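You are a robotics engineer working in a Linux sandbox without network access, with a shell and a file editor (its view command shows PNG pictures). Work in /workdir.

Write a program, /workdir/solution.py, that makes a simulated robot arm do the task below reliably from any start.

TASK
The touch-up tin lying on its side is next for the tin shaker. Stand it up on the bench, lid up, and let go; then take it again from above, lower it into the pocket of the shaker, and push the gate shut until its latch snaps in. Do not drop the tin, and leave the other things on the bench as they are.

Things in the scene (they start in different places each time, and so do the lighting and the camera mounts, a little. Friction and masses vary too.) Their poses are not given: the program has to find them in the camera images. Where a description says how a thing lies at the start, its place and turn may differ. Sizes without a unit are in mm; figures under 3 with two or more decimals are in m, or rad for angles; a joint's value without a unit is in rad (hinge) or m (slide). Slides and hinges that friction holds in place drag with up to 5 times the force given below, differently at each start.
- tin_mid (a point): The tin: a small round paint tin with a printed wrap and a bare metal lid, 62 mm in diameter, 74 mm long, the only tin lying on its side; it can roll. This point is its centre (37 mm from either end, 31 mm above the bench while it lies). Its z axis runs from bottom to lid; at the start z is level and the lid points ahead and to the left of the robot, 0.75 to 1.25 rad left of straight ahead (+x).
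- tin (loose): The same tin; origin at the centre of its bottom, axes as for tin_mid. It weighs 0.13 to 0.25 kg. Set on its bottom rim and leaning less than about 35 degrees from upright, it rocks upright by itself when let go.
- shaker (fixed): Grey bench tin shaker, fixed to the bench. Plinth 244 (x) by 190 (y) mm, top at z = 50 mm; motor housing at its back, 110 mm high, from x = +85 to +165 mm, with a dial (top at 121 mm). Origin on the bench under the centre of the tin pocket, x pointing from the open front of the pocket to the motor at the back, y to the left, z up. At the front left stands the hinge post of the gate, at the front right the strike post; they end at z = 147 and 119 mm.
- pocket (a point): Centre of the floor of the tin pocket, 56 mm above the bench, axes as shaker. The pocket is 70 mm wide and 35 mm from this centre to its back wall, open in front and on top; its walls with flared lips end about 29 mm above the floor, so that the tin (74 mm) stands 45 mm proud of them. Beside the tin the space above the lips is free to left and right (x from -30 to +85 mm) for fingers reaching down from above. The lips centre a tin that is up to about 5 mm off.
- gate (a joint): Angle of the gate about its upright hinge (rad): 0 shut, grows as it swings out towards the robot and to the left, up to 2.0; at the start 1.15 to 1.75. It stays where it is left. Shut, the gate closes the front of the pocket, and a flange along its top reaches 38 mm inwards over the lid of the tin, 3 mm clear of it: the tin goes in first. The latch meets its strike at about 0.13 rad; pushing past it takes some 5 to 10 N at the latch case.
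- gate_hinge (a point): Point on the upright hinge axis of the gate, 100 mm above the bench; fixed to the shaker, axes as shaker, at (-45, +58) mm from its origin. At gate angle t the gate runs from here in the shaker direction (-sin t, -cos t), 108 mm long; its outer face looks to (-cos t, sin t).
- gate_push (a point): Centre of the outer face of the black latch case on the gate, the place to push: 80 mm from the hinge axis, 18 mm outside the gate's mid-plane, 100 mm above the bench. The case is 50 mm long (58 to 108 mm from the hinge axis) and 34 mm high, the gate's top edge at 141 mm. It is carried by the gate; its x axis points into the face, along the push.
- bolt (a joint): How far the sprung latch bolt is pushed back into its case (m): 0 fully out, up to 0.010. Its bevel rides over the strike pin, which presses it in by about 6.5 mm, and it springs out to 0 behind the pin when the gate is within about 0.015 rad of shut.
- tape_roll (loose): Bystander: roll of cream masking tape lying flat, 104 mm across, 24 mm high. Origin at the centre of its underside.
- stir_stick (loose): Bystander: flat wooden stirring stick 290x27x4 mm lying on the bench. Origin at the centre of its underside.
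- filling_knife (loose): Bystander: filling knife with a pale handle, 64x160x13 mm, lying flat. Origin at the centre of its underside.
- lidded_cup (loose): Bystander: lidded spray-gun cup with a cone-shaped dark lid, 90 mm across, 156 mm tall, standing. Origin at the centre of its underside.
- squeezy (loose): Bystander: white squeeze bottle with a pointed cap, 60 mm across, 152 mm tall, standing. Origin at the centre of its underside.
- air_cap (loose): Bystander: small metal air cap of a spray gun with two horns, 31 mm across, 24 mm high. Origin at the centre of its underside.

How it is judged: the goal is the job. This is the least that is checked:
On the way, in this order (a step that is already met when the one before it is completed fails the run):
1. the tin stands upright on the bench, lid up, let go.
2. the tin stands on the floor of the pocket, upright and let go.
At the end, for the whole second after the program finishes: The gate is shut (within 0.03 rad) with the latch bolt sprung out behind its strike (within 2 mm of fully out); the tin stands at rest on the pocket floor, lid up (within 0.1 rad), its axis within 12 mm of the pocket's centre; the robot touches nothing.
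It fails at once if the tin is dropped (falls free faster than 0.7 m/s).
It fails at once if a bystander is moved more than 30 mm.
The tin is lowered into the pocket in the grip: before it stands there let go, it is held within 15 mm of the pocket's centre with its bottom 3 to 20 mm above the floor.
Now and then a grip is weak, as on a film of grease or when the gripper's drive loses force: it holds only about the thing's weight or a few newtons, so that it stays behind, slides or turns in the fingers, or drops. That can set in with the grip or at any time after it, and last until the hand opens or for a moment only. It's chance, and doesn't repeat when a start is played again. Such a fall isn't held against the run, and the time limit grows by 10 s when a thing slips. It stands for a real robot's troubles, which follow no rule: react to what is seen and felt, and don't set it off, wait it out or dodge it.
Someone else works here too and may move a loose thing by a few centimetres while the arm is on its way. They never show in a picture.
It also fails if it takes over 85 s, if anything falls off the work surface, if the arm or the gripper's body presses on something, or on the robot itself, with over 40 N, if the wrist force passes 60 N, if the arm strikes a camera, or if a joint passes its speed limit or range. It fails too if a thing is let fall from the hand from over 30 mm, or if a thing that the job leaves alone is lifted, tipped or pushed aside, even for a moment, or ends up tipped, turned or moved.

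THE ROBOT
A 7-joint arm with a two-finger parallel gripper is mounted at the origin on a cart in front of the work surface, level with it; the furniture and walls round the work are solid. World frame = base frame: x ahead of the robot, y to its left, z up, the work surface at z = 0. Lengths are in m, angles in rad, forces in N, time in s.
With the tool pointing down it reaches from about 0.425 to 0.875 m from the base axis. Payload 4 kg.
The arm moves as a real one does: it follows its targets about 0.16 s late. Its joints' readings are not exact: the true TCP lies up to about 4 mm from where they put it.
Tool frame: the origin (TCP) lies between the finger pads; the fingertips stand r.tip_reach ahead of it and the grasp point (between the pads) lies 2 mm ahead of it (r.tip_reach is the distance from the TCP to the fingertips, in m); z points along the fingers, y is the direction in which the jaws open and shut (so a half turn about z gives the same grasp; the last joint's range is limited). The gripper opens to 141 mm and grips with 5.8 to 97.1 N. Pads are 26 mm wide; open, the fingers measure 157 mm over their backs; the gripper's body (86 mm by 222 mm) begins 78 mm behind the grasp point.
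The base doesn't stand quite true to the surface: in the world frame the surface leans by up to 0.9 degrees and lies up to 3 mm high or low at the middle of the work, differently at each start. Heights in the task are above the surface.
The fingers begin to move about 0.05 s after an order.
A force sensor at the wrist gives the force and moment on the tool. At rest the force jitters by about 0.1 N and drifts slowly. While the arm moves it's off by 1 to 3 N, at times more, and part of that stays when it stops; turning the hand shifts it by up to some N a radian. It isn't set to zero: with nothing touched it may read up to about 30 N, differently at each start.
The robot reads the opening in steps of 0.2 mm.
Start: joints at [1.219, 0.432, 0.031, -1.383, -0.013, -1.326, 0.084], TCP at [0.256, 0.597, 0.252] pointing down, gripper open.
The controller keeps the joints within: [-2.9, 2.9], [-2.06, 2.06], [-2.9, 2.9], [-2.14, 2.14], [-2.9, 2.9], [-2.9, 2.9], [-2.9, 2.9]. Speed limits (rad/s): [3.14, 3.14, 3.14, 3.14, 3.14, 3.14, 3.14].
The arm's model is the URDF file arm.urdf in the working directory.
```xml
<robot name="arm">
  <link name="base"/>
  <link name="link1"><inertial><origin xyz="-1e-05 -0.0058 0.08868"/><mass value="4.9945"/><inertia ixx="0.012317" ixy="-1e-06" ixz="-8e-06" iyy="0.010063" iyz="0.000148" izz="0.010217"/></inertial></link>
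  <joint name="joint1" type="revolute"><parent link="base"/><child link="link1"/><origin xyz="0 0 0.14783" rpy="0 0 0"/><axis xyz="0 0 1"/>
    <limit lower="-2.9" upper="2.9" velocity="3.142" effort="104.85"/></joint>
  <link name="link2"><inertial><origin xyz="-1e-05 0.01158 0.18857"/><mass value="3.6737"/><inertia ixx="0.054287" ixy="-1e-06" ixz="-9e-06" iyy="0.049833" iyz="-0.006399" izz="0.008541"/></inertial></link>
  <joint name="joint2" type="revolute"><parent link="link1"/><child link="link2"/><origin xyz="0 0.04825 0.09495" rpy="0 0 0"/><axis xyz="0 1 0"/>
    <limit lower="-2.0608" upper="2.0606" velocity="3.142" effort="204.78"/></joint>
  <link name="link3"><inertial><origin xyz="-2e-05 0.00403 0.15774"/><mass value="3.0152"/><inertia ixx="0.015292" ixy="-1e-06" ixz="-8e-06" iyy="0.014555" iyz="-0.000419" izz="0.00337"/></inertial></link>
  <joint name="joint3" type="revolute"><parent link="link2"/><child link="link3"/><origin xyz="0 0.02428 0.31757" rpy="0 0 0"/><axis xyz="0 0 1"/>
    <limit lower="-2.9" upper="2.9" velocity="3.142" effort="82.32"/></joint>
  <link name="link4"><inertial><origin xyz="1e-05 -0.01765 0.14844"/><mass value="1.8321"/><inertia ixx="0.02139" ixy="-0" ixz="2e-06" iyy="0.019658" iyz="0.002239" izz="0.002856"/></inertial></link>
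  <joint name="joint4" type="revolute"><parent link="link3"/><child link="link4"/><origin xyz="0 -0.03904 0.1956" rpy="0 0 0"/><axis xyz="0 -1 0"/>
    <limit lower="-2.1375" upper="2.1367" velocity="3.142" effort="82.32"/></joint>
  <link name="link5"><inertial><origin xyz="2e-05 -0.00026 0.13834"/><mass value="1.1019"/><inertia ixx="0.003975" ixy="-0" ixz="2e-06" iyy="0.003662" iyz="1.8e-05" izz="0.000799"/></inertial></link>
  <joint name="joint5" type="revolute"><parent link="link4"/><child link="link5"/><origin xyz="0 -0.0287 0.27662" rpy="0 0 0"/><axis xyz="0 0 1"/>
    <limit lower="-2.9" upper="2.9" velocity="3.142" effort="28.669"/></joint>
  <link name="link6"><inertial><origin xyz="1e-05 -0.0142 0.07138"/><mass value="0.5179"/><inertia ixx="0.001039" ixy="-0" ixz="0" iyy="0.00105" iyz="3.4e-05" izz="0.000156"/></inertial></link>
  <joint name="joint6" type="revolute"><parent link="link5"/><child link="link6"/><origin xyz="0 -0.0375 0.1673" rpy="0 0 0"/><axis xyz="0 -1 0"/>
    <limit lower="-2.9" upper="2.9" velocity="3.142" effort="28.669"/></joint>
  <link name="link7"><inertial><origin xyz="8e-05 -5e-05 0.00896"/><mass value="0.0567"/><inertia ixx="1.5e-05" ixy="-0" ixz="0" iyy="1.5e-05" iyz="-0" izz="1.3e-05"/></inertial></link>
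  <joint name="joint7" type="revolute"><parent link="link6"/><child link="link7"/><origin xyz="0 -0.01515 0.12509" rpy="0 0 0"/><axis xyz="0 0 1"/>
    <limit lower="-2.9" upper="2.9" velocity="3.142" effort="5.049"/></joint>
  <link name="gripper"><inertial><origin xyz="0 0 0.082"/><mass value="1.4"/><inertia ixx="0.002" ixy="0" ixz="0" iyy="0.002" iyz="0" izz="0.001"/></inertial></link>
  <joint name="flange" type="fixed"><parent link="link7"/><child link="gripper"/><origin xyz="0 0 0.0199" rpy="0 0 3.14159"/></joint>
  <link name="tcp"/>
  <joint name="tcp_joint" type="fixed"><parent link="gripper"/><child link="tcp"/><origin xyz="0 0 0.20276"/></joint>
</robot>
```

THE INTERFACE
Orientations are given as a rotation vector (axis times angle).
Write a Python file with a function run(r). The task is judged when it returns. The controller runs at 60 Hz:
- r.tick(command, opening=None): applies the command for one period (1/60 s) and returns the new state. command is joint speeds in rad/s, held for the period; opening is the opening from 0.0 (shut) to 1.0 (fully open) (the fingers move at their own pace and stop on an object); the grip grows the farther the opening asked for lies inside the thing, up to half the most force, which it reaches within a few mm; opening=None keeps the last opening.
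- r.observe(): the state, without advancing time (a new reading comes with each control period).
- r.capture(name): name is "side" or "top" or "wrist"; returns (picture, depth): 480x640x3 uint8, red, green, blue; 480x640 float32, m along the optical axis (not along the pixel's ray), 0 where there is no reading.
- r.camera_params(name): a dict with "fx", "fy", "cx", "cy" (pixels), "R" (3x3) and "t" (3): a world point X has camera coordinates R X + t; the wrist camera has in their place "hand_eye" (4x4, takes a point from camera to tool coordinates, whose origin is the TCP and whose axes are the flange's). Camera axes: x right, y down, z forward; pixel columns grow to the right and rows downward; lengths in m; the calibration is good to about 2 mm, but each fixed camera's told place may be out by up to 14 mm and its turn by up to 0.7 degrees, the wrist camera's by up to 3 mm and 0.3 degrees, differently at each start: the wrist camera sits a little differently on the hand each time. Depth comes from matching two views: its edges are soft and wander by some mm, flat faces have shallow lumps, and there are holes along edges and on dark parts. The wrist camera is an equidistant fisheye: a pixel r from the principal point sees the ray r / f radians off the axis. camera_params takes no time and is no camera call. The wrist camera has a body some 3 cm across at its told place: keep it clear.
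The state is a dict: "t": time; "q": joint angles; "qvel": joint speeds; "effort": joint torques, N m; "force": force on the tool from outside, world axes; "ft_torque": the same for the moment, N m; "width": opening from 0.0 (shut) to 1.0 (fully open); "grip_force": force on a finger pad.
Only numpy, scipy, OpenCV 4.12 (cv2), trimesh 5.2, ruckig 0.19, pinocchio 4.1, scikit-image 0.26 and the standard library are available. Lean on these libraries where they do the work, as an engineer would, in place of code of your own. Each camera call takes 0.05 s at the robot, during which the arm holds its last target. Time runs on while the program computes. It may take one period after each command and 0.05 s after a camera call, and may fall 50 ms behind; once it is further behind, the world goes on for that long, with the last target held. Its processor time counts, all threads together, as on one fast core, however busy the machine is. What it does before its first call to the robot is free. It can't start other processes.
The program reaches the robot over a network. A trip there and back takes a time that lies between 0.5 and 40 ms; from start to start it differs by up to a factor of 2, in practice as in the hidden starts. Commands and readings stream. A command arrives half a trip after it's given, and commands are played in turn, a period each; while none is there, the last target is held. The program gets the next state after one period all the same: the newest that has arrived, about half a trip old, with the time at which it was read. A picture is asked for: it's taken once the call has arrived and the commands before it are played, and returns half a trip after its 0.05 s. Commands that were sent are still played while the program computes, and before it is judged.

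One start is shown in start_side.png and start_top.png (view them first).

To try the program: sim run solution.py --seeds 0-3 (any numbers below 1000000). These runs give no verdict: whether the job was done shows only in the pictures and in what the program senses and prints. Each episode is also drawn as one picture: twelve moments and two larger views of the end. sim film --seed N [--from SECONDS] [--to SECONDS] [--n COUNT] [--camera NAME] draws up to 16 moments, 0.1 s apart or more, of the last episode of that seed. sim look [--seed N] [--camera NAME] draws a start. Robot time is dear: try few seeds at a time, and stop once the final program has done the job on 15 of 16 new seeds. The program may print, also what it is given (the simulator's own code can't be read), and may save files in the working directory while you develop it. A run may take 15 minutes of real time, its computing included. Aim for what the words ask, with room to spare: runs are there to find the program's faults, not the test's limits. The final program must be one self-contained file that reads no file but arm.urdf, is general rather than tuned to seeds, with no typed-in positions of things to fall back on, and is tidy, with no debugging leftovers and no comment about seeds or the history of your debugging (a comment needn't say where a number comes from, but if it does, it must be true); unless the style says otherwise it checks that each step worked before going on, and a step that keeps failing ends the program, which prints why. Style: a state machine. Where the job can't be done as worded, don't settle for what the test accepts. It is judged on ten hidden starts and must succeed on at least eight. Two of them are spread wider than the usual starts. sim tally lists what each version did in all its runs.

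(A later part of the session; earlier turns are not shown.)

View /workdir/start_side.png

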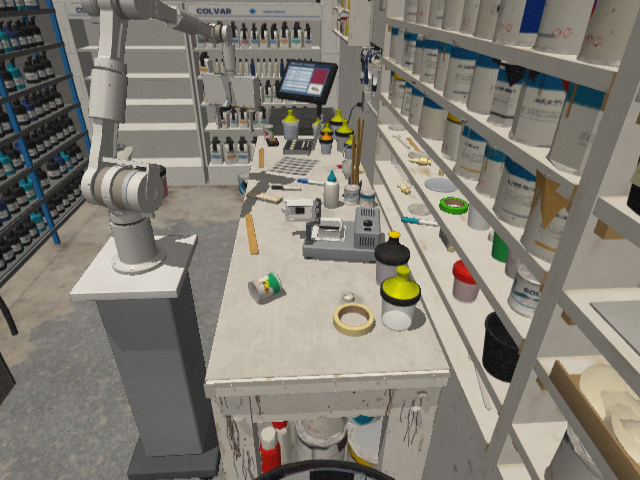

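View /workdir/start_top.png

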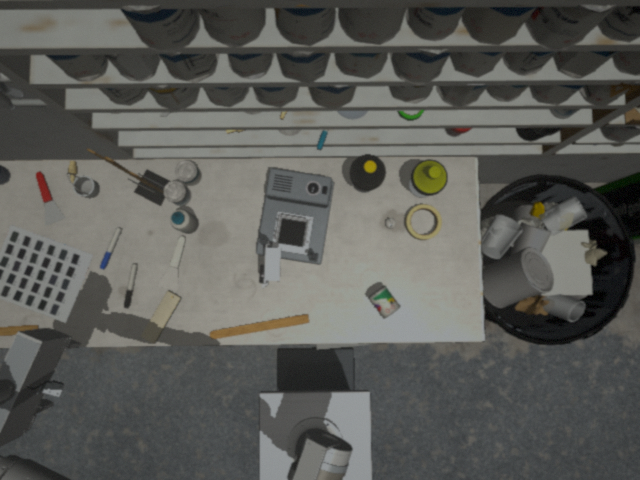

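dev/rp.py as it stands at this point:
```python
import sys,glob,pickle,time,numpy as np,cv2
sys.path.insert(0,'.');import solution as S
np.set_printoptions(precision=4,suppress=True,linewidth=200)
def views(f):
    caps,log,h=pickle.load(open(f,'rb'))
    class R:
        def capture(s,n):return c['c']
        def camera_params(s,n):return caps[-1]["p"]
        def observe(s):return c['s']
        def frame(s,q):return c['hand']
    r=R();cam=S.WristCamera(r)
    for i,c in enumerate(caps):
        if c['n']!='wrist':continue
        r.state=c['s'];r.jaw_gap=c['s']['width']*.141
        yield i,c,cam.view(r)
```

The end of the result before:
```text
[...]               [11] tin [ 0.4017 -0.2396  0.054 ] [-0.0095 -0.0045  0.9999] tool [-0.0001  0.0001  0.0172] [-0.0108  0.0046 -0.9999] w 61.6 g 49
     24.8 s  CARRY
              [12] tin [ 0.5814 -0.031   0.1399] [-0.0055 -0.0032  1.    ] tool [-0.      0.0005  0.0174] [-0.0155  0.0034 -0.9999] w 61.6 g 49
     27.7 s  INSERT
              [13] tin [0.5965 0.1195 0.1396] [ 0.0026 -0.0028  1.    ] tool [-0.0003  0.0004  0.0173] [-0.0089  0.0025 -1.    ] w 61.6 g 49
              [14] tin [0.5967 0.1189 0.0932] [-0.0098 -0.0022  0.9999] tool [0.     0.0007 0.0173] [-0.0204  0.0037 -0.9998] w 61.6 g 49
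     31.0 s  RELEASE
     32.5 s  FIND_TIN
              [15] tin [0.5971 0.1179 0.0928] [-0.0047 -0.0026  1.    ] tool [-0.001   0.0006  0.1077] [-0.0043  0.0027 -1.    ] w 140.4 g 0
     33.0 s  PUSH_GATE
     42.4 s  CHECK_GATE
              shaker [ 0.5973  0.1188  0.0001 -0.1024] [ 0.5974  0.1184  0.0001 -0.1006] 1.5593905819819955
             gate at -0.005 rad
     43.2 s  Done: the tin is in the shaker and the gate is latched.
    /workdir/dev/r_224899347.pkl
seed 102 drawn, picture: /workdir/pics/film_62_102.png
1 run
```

```bash
cd /workdir; cat > dev/t9.py <<'E'
from rp import *
import itertools
caps,log,h=pickle.load(open('dev/r_224899347.pkl','rb'));c=caps[-1]
class R:
    def observe(s):return dict(q=np.array([1.219, 0.432, 0.031, -1.383, -0.013, -1.326, 0.084]),force=np.zeros(3),width=1.)
    def camera_params(s,n):return c['p']
m=S.pin.buildModelFromUrdf('arm.urdf')
def go(j,legs,sp=0):j.arm.pose=legs[-1].poses[-1];j.arm.q=legs[-1].joints[-1]
def job():
    j=S.Job(R(),m);j.shaker=S.Shaker(*c['shaker']);j.map=S.HeightMap(np.array([[.5,0,0.]]));j.map.height=h.copy();j.drive=lambda l,s:go(j,l)
    j.travel(np.array([.51,.12,.21,-.1,0]));return j
for hd in(.3,.75,1.25,1.55):
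  print('heading',hd)
  for x in(.52,.44,.38,.35,.32):
    row=[]
    for y in(-.12,-.17,-.23,-.3,-.4):
        j=job();j.tin=S.Tin(np.array([x,y,.031]),S.heading(hd));n=j.tin.centre*max(1,.43/np.hypot(x,y));tag='look'
        try:
            j.travel(np.r_[n[:2],.2,-.1,0]);tag='grasp';p,o,l=j.choose_grasp();go(j,l);go(j,j.arm.plan([p,S.shifted(p,.02*S.UP)]));j.held=j.tin.moved(np.linalg.inv(S.hand_frame(p)));j.arm.state['width']=.44
            tag='place';l=j.choose_place();go(j,l);t=j.held.moved(S.hand_frame(j.arm.pose));row.append('%5.2f%s'%(p[4],'U' if t.lean<.1 else 'L'))
            if t.lean<.1:
                tag='away';j.arm.state['width']=1;go(j,j.arm.plan([S.backed_off(j.arm.pose,.085)]));j.travel(np.r_[t.centre[:2],.2,-.1,0]);j.stood=True;j.tin=S.Tin(np.r_[t.centre[:2],.037],S.UP);j.choose_grasp()
        except S.StepFailed as e:row.append('!'+tag)
    print(x,row)
bad=0
for x,y,yaw,g in itertools.product((.54,.58,.68),(0.0,.22),(-.45,.35),(1.0,1.95)):
    j=job();j.shaker=S.Shaker(np.array([x,y,0,yaw]));s=j.pushing_pose(g,.022)
    l=j.arm.plan([np.r_[j.shaker.point(-.085,0,.21),yaw,0],np.array([x,y,.11,yaw,0]),np.array([x,y,.2,yaw,0]),S.at_height(s,.2),s]+[j.pushing_pose(a) for a in np.linspace(g,-.2,12)])
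    if l is None:print('gate unreachable',x,y,yaw,g)
E
python dev/t9.py
```

```text
heading 0.3
0.52 [' 0.50U', ' 0.50U', ' 0.50U', ' 0.00L', ' 0.50U']
0.44 [' 0.50U', ' 0.66U', ' 0.66U', ' 0.66U', ' 0.66U']
0.38 [' 0.66U', ' 0.66U', ' 0.66U', ' 0.66U', ' 0.66U']
0.35 [' 0.66U', ' 0.66U', ' 0.66U', ' 0.66U', ' 0.66U']
0.32 [' 0.66U', ' 0.66U', ' 0.66U', ' 0.66U', ' 0.66U']
heading 0.75
0.52 [' 0.38U', ' 0.50U', ' 0.50U', ' 0.00L', ' 0.66U']
0.44 [' 0.66U', ' 0.66U', ' 0.66U', ' 0.66U', ' 0.66U']
0.38 [' 0.50U', ' 0.66U', ' 0.66U', ' 0.66U', ' 0.66U']
0.35 [' 0.66U', ' 0.66U', ' 0.66U', ' 0.66U', ' 0.66U']
0.32 [' 0.66U', ' 0.66U', ' 0.66U', ' 0.66U', ' 0.66U']
heading 1.25
0.52 [' 0.38U', ' 0.66U', ' 0.66U', ' 0.00L', ' 0.00L']
0.44 [' 0.38U', ' 0.66U', ' 0.66U', ' 0.66U', ' 0.66U']
0.38 [' 0.66U', ' 0.66U', ' 0.66U', ' 0.66U', ' 0.66U']
0.35 [' 0.66U', ' 0.66U', ' 0.66U', ' 0.66U', ' 0.66U']
0.32 [' 0.82U', ' 0.82U', ' 1.02U', ' 0.66U', ' 0.66U']
heading 1.55
0.52 [' 0.38U', ' 0.50U', ' 0.66U', ' 0.00L', ' 0.00L']
0.44 [' 0.66U', ' 0.66U', ' 0.66U', ' 0.66U', ' 0.66U']
0.38 [' 0.82U', ' 0.38U', ' 0.50U', ' 0.66U', ' 0.66U']
0.35 ['-0.31L', ' 0.08L', ' 0.08L', ' 0.38U', ' 0.66U']
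0.32 [' 0.31L', ' 0.31L', '-0.31L', ' 0.08L', ' 0.38U']
```

```bash
cd /workdir; awk 'length>120' solution.py; rm -f dev/*.pkl; sim run solution.py --seeds 200-215 > dev/o.txt; grep -v -e ' s  [A-Z_]*$' -e printed -e drawn dev/o.txt | sed 's/(forces smoothed.*limit)//'; sim tally; python - <<'E'
import cv2,numpy as np,re
fs=re.findall(r'picture: (\S+)',open('dev/o.txt').read())
t=[cv2.imread(f)[675:1000,100:550] for f in fs]
cv2.imwrite('dev/a.png',np.vstack([np.hstack(t[i:i+4]) for i in range(0,16,4)]))
E
```

View /workdir/dev/a.png

```text
seed 200: ran (44.32 s, 2.29 s of it while the program computed)
  peaks : {'wrist_N': 24.86, 'joint_speed': 0.65}
             gate at -0.009 rad
     42.8 s  Done: the tin is in the shaker and the gate is latched.
seed 201: ran (55.38 s, 2.42 s of it while the program computed)
  peaks : {'wrist_N': 26.98, 'joint_speed': 0.65}
             gate at -0.008 rad
     53.7 s  Done: the tin is in the shaker and the gate is latched.
seed 202: ran (44.6 s, 2.49 s of it while the program computed)
  peaks : {'wrist_N': 26.49, 'joint_speed': 0.65}
             gate at -0.005 rad
     43.1 s  Done: the tin is in the shaker and the gate is latched.
seed 203: ran (55.5 s, 2.46 s of it while the program computed)
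  peaks : {'wrist_N': 26.06, 'joint_speed': 0.66}; upsets: ['tin was moved 23 mm at 5.4 s']
             gate at -0.007 rad
     53.9 s  Done: the tin is in the shaker and the gate is latched.
seed 204: ran (45.13 s, 2.21 s of it while the program computed)
  peaks : {'wrist_N': 26.99, 'joint_speed': 0.67}
             gate at -0.002 rad
     43.5 s  Done: the tin is in the shaker and the gate is latched.
seed 205: ran (44.21 s, 2.12 s of it while the program computed)
  peaks : {'wrist_N': 27.68, 'joint_speed': 0.66}; upsets: ['tin was moved 21 mm at 5.1 s']
             gate at -0.018 rad
     42.7 s  Done: the tin is in the shaker and the gate is latched.
seed 206: ran (44.53 s, 2.14 s of it while the program computed)
  peaks : {'wrist_N': 24.43, 'joint_speed': 0.65}; upsets: ['tin was moved 22 mm at 4.9 s']
             gate at -0.009 rad
     42.9 s  Done: the tin is in the shaker and the gate is latched.
seed 207: ran (44.13 s, 2.46 s of it while the program computed)
  peaks : {'wrist_N': 27.7, 'joint_speed': 0.65}; upsets: ['tin was moved 16 mm at 4.9 s']
             gate at -0.006 rad
     42.6 s  Done: the tin is in the shaker and the gate is latched.
seed 208: ran (43.45 s, 2.1 s of it while the program computed)
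  peaks : {'wrist_N': 26.43, 'joint_speed': 0.66}
             gate at -0.005 rad
     41.9 s  Done: the tin is in the shaker and the gate is latched.
seed 209: ran (45.33 s, 2.21 s of it while the program computed)
  peaks : {'wrist_N': 26.43, 'joint_speed': 0.65}
             gate at -0.007 rad
     43.6 s  Done: the tin is in the shaker and the gate is latched.
seed 210: ran (45.97 s, 2.14 s of it while the program computed)
  peaks : {'wrist_N': 27.12, 'joint_speed': 0.67}; upsets: ['tin was moved 23 mm at 5.1 s']
             gate at -0.018 rad
     44.4 s  Done: the tin is in the shaker and the gate is latched.
seed 211: ran (42.41 s, 1.94 s of it while the program computed)
  peaks : {'wrist_N': 28.26, 'joint_speed': 0.65}; upsets: ['tin was moved 22 mm at 5.0 s']
             gate at -0.003 rad
     40.9 s  Done: the tin is in the shaker and the gate is latched.
seed 212: ran (45.81 s, 2.45 s of it while the program computed)
  peaks : {'wrist_N': 27.0, 'joint_speed': 0.67}
             gate at -0.014 rad
     44.1 s  Done: the tin is in the shaker and the gate is latched.
seed 213: ran (43.77 s, 2.13 s of it while the program computed)
  peaks : {'wrist_N': 25.21, 'joint_speed': 0.66}
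             gate at 0.002 rad
     42.2 s  Done: the tin is in the shaker and the gate is latched.
seed 214: ran (41.48 s, 1.68 s of it while the program computed)
  peaks : {'wrist_N': 24.24, 'joint_speed': 0.66}; upsets: ['tin was moved 24 mm at 4.5 s']
             gate at 0.007 rad
     39.9 s  Done: the tin is in the shaker and the gate is latched.
seed 215: ran (65.28 s, 1.97 s of it while the program computed)
  peaks : {'wrist_N': 29.04, 'joint_speed': 0.68}; upsets: ['tin was moved 25 mm at 5.0 s']
             GRASP failed: the tin did not come up firmly with the hand
             GRASP failed: the tin did not come up firmly with the hand
             gate at -0.008 rad
     63.6 s  Done: the tin is in the shaker and the gate is latched.
16 run
version 1, dev/grab.py: 2 runs, on seeds 0-1; peak wrist force 1 N, highest fall 0 mm, largest shift of a thing to be left alone 0 mm
version 2, dev/explore.py: 2 runs, on seeds 0-1; peak wrist force 12 N, highest fall 0 mm, largest shift of a thing to be left alone 0 mm
version 3, dev/rec.py: 5 runs, on seeds 0-4; peak wrist force 42 N, highest fall 0 mm, largest shift of a thing to be left alone 0 mm
version 4, dev/orbit.py: 1 runs, on seeds 1; peak wrist force 10 N, highest fall 0 mm, largest shift of a thing to be left alone 0 mm
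version 5, dev/rec.py: 24 runs, on seeds 5-24; peak wrist force 28 N, highest fall 0 mm, largest shift of a thing to be left alone 0 mm
version 6, dev/inj.py: 3 runs, on seeds 30-32; peak wrist force 27 N, highest fall 26 mm, largest shift of a thing to be left alone 0 mm
version 7, dev/inj.py: 5 runs, on seeds 40-42; peak wrist force 28 N, highest fall 82 mm, largest shift of a thing to be left alone 0 mm
version 8, dev/inj2.py: 2 runs, on seeds 51-52; peak wrist force 26 N, highest fall 37 mm, largest shift of a thing to be left alone 0 mm
version 9, solution.py: 16 runs, on seeds 100-115; peak wrist force 28 N, highest fall 0 mm, largest shift of a thing to be left alone 0 mm
version 10, dev/rec.py: 2 runs, on seeds 102; peak wrist force 28 N, highest fall 0 mm, largest shift of a thing to be left alone 0 mm
version 11, solution.py as it stands: 16 runs, on seeds 200-215; peak wrist force 29 N, highest fall 0 mm, largest shift of a thing to be left alone 0 mm
```

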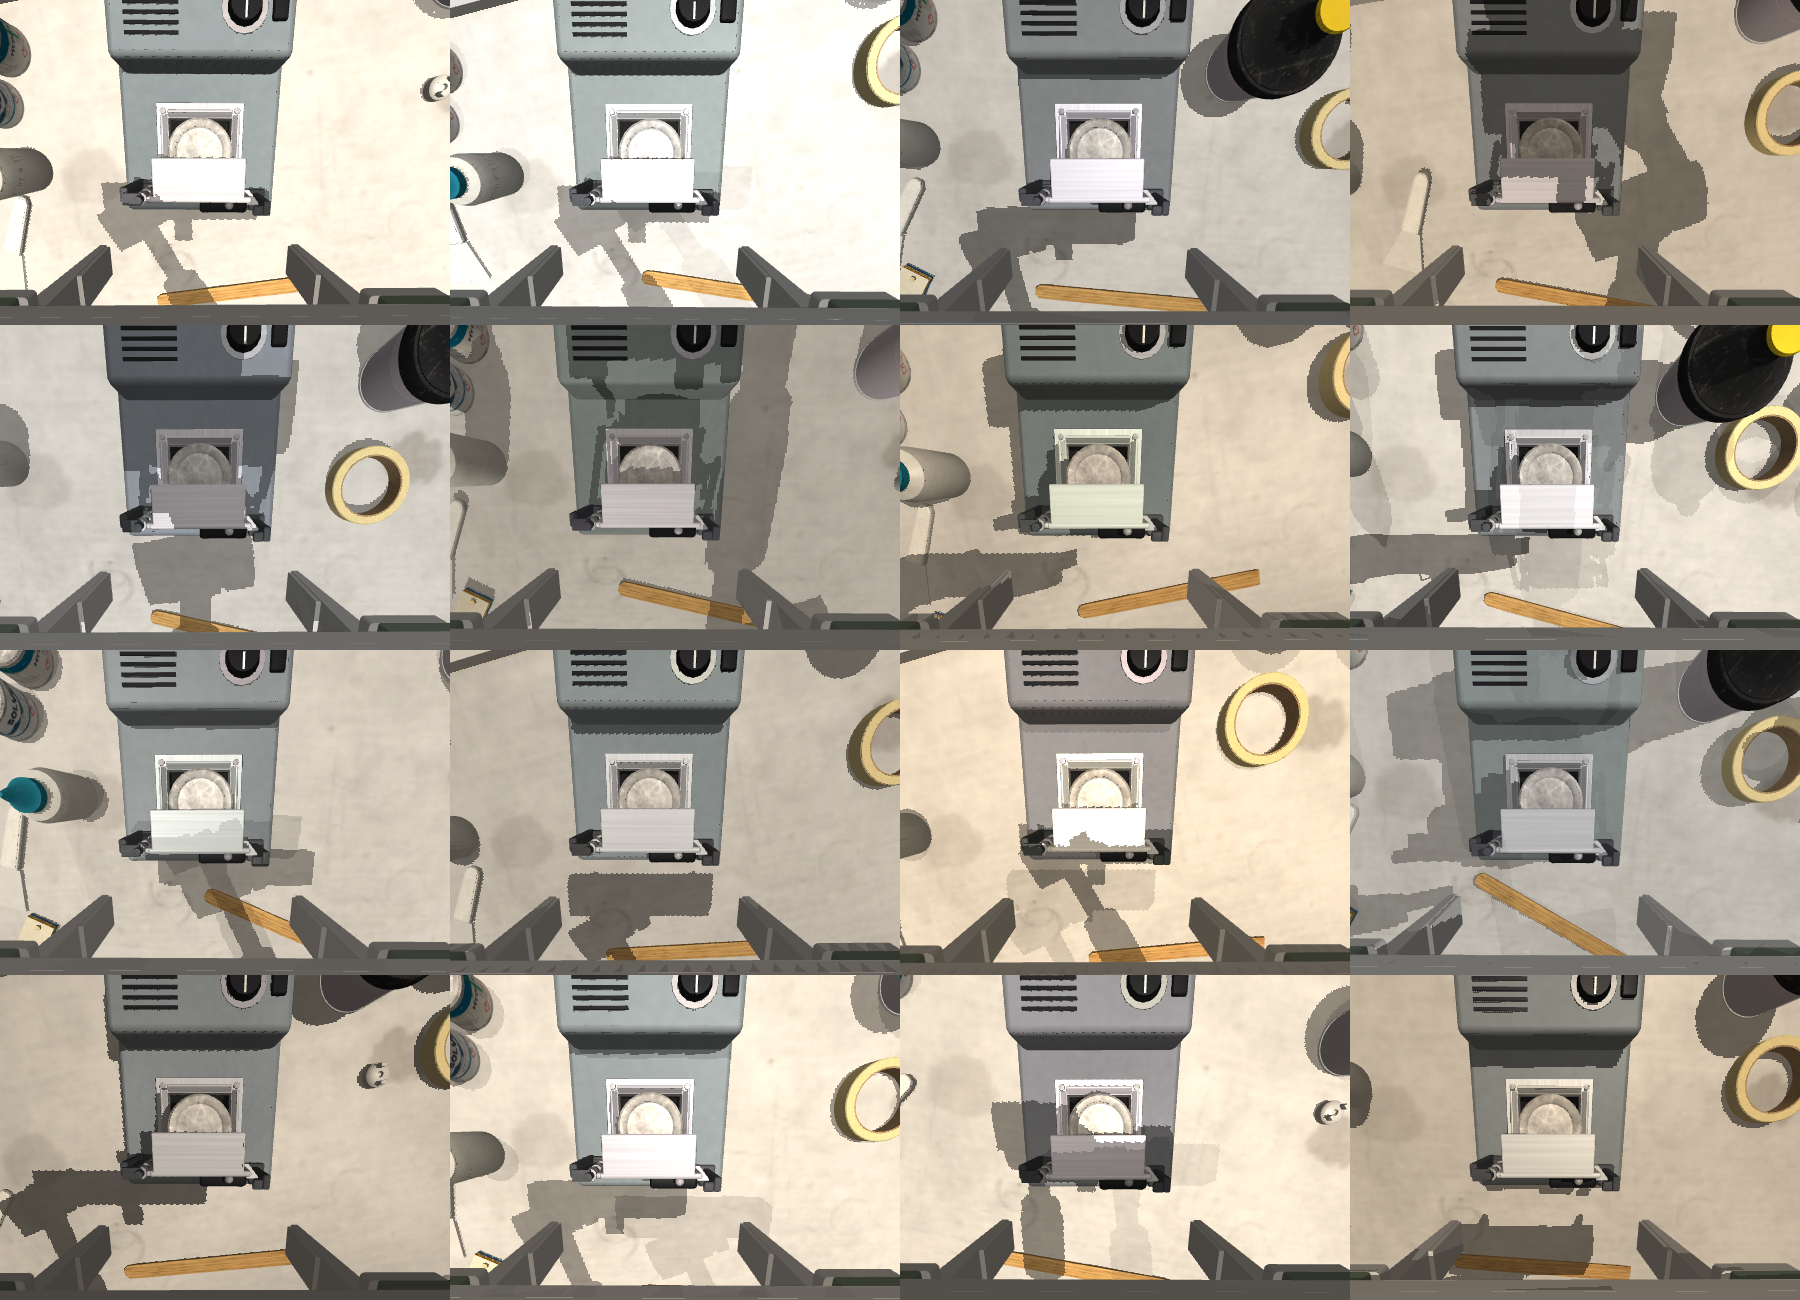

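```bash
cd /workdir; awk '/^seed 215: /{p=1} p' dev/o.txt | head -28; sim film --seed 215 --from 9 --to 36 --n 16 --camera wrist | tee dev/f.txt; cp $(grep -o '/workdir/pics/[^ ]*' dev/f.txt | tail -1) dev/b.png
```

View /workdir/dev/b.png

```text
seed 215: ran (65.28 s, 1.97 s of it while the program computed)
  peaks (forces smoothed over 0.04 s; joint_speed as a share of its limit): {'wrist_N': 29.04, 'joint_speed': 0.68}; upsets: ['tin was moved 25 mm at 5.0 s']
  printed:
      0.0 s  SURVEY
      4.0 s  FIND_TIN
      5.9 s  GRASP
             GRASP failed: the tin did not come up firmly with the hand
     11.6 s  RECOVER
     14.1 s  FIND_TIN
     16.0 s  GRASP
             GRASP failed: the tin did not come up firmly with the hand
     21.6 s  RECOVER
     24.1 s  FIND_TIN
     26.0 s  GRASP
     32.2 s  STAND
     36.9 s  RELEASE
     38.2 s  FIND_TIN
     40.7 s  GRASP
     44.8 s  CARRY
     47.5 s  INSERT
     51.5 s  RELEASE
     53.0 s  FIND_TIN
     53.5 s  PUSH_GATE
     62.9 s  CHECK_GATE
             gate at -0.008 rad
     63.6 s  Done: the tin is in the shaker and the gate is latched.
seed 200 drawn, picture: /workdir/pics/film_78_200.png
seed 201 drawn, picture: /workdir/pics/film_78_201.png
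picture: /workdir/pics/part_0_215.png
```

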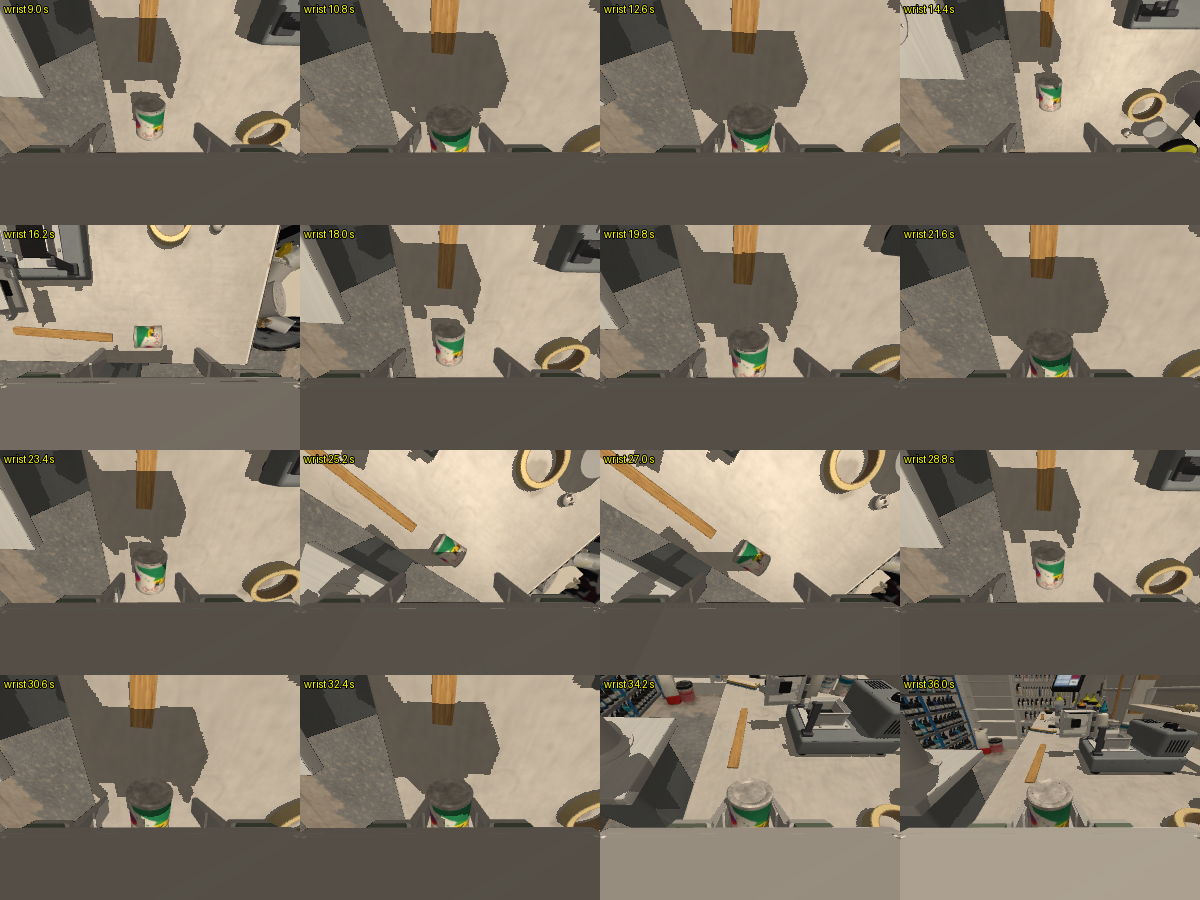

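```bash
cd /workdir; sim run dev/rec.py --seeds 215 > dev/o2.txt; grep -v 'shaker \[' dev/o2.txt | cut -c1-150 | head -22; tail -5 dev/o2.txt; python - <<'E'
import pickle,glob,numpy as np
c,log,h=pickle.load(open(glob.glob('dev/r_*.pkl')[0],'rb'))
print([(round(s['t'],2),round(s['grip_force'])) for s,o,p in log if 10.3<s['t']<12][::3])
E
```

```text
seed 215: ran (45.67 s, 1.92 s of it while the program computed)
  peaks (forces smoothed over 0.04 s; joint_speed as a share of its limit): {'wrist_N': 29.25, 'joint_speed': 0.67}; upsets: ['tin was moved 25 mm at 
  printed:
      0.0 s  SURVEY
      4.0 s  FIND_TIN
              [3] tin [ 0.3791 -0.1777  0.0295] [-0.0362  0.9993  0.0062] tool [-0.0161 -0.0205  0.1726] [-0.0135 -0.9999 -0.0081] w 141.1 g 0
      5.9 s  GRASP
              [4] tin [ 0.3793 -0.1783  0.0298] [-0.0371  0.9993 -0.0026] tool [0.0002 0.0003 0.0848] [ 0.9305 -0.0037 -0.3663] w 141.1 g 0
              [5] tin [ 0.3798 -0.1778  0.0305] [-0.0285  0.9995 -0.0118] tool [-0.0002  0.0007 -0.0014] [ 0.9351  0.0066 -0.3543] w 141.1 g 0
              [6] tin [ 0.3795 -0.1767  0.0502] [-0.0343  0.9994 -0.0067] tool [-0.0002  0.0008 -0.001 ] [ 0.9324  0.0041 -0.3614] w 61.6 g 49
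     12.1 s  STAND
              [7] tin [ 0.4218 -0.1994  0.0609] [0.0015 0.0072 1.    ] tool [-0.0005  0.0008 -0.0011] [ 0.9335  0.001  -0.3586] w 61.6 g 49
     16.9 s  RELEASE
     18.2 s  FIND_TIN
              [8] tin [ 0.4208 -0.2013  0.0351] [-0.0062  0.0059  1.    ] tool [-0.0005  0.0003  0.1645] [-0.0057 -0.0065 -1.    ] w 141.1 g 0
     20.6 s  GRASP
              [9] tin [ 0.4212 -0.2024  0.0355] [-0.005   0.0074  1.    ] tool [0.0009 0.0012 0.1021] [-0.0053 -0.0079 -1.    ] w 141.1 g 0
              [10] tin [ 0.4214 -0.202   0.0356] [-0.011  -0.0044  0.9999] tool [ 0.0009 -0.0004  0.0176] [-0.0115  0.0043 -0.9999] w 141.1 g 0
              [11] tin [ 0.4211 -0.2027  0.0548] [-0.0061 -0.0082  0.9999] tool [0.0011 0.0004 0.0173] [-0.0074  0.0079 -0.9999] w 61.6 g 49
     25.1 s  CARRY
              [12] tin [ 0.6003 -0.0854  0.1397] [-0.003  -0.0068  1.    ] tool [0.0011 0.0005 0.0175] [-0.0109  0.0059 -0.9999] w 61.6 g 49
     27.9 s  INSERT
             gate at 0.001 rad
     44.1 s  Done: the tin is in the shaker and the gate is latched.
    /workdir/dev/r_225331506.pkl
seed 215 drawn, picture: /workdir/pics/film_79_215.png
1 run
[(10.31, 0), (10.43, 0), (10.48, 0), (10.53, 0), (10.58, 0), (10.63, 0), (10.68, 0), (10.73, 0), (10.78, 0), (10.83, 0), (10.88, 0), (10.93, 0), (10.98, 0), (11.03, 0), (11.08, 1), (11.13, 49), (11.18, 49), (11.23, 49), (11.28, 49), (11.33, 49), (11.38, 49), (11.43, 49), (11.48, 49), (11.53, 49), (11.58, 49), (11.63, 49), (11.68, 49), (11.73, 49), (11.78, 49), (11.83, 49), (11.88, 49), (11.93, 49), (11.98, 49)]
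```

```bash
cd /workdir; rm -rf dev/*.pkl __pycache__ dev/__pycache__; sim tally | tail -2
```

```text
version 10, dev/rec.py: 3 runs, on seeds 102,215; peak wrist force 29 N, highest fall 0 mm, largest shift of a thing to be left alone 0 mm
version 11, solution.py as it stands: 16 runs, on seeds 200-215; peak wrist force 29 N, highest fall 0 mm, largest shift of a thing to be left alone 0 mm
```

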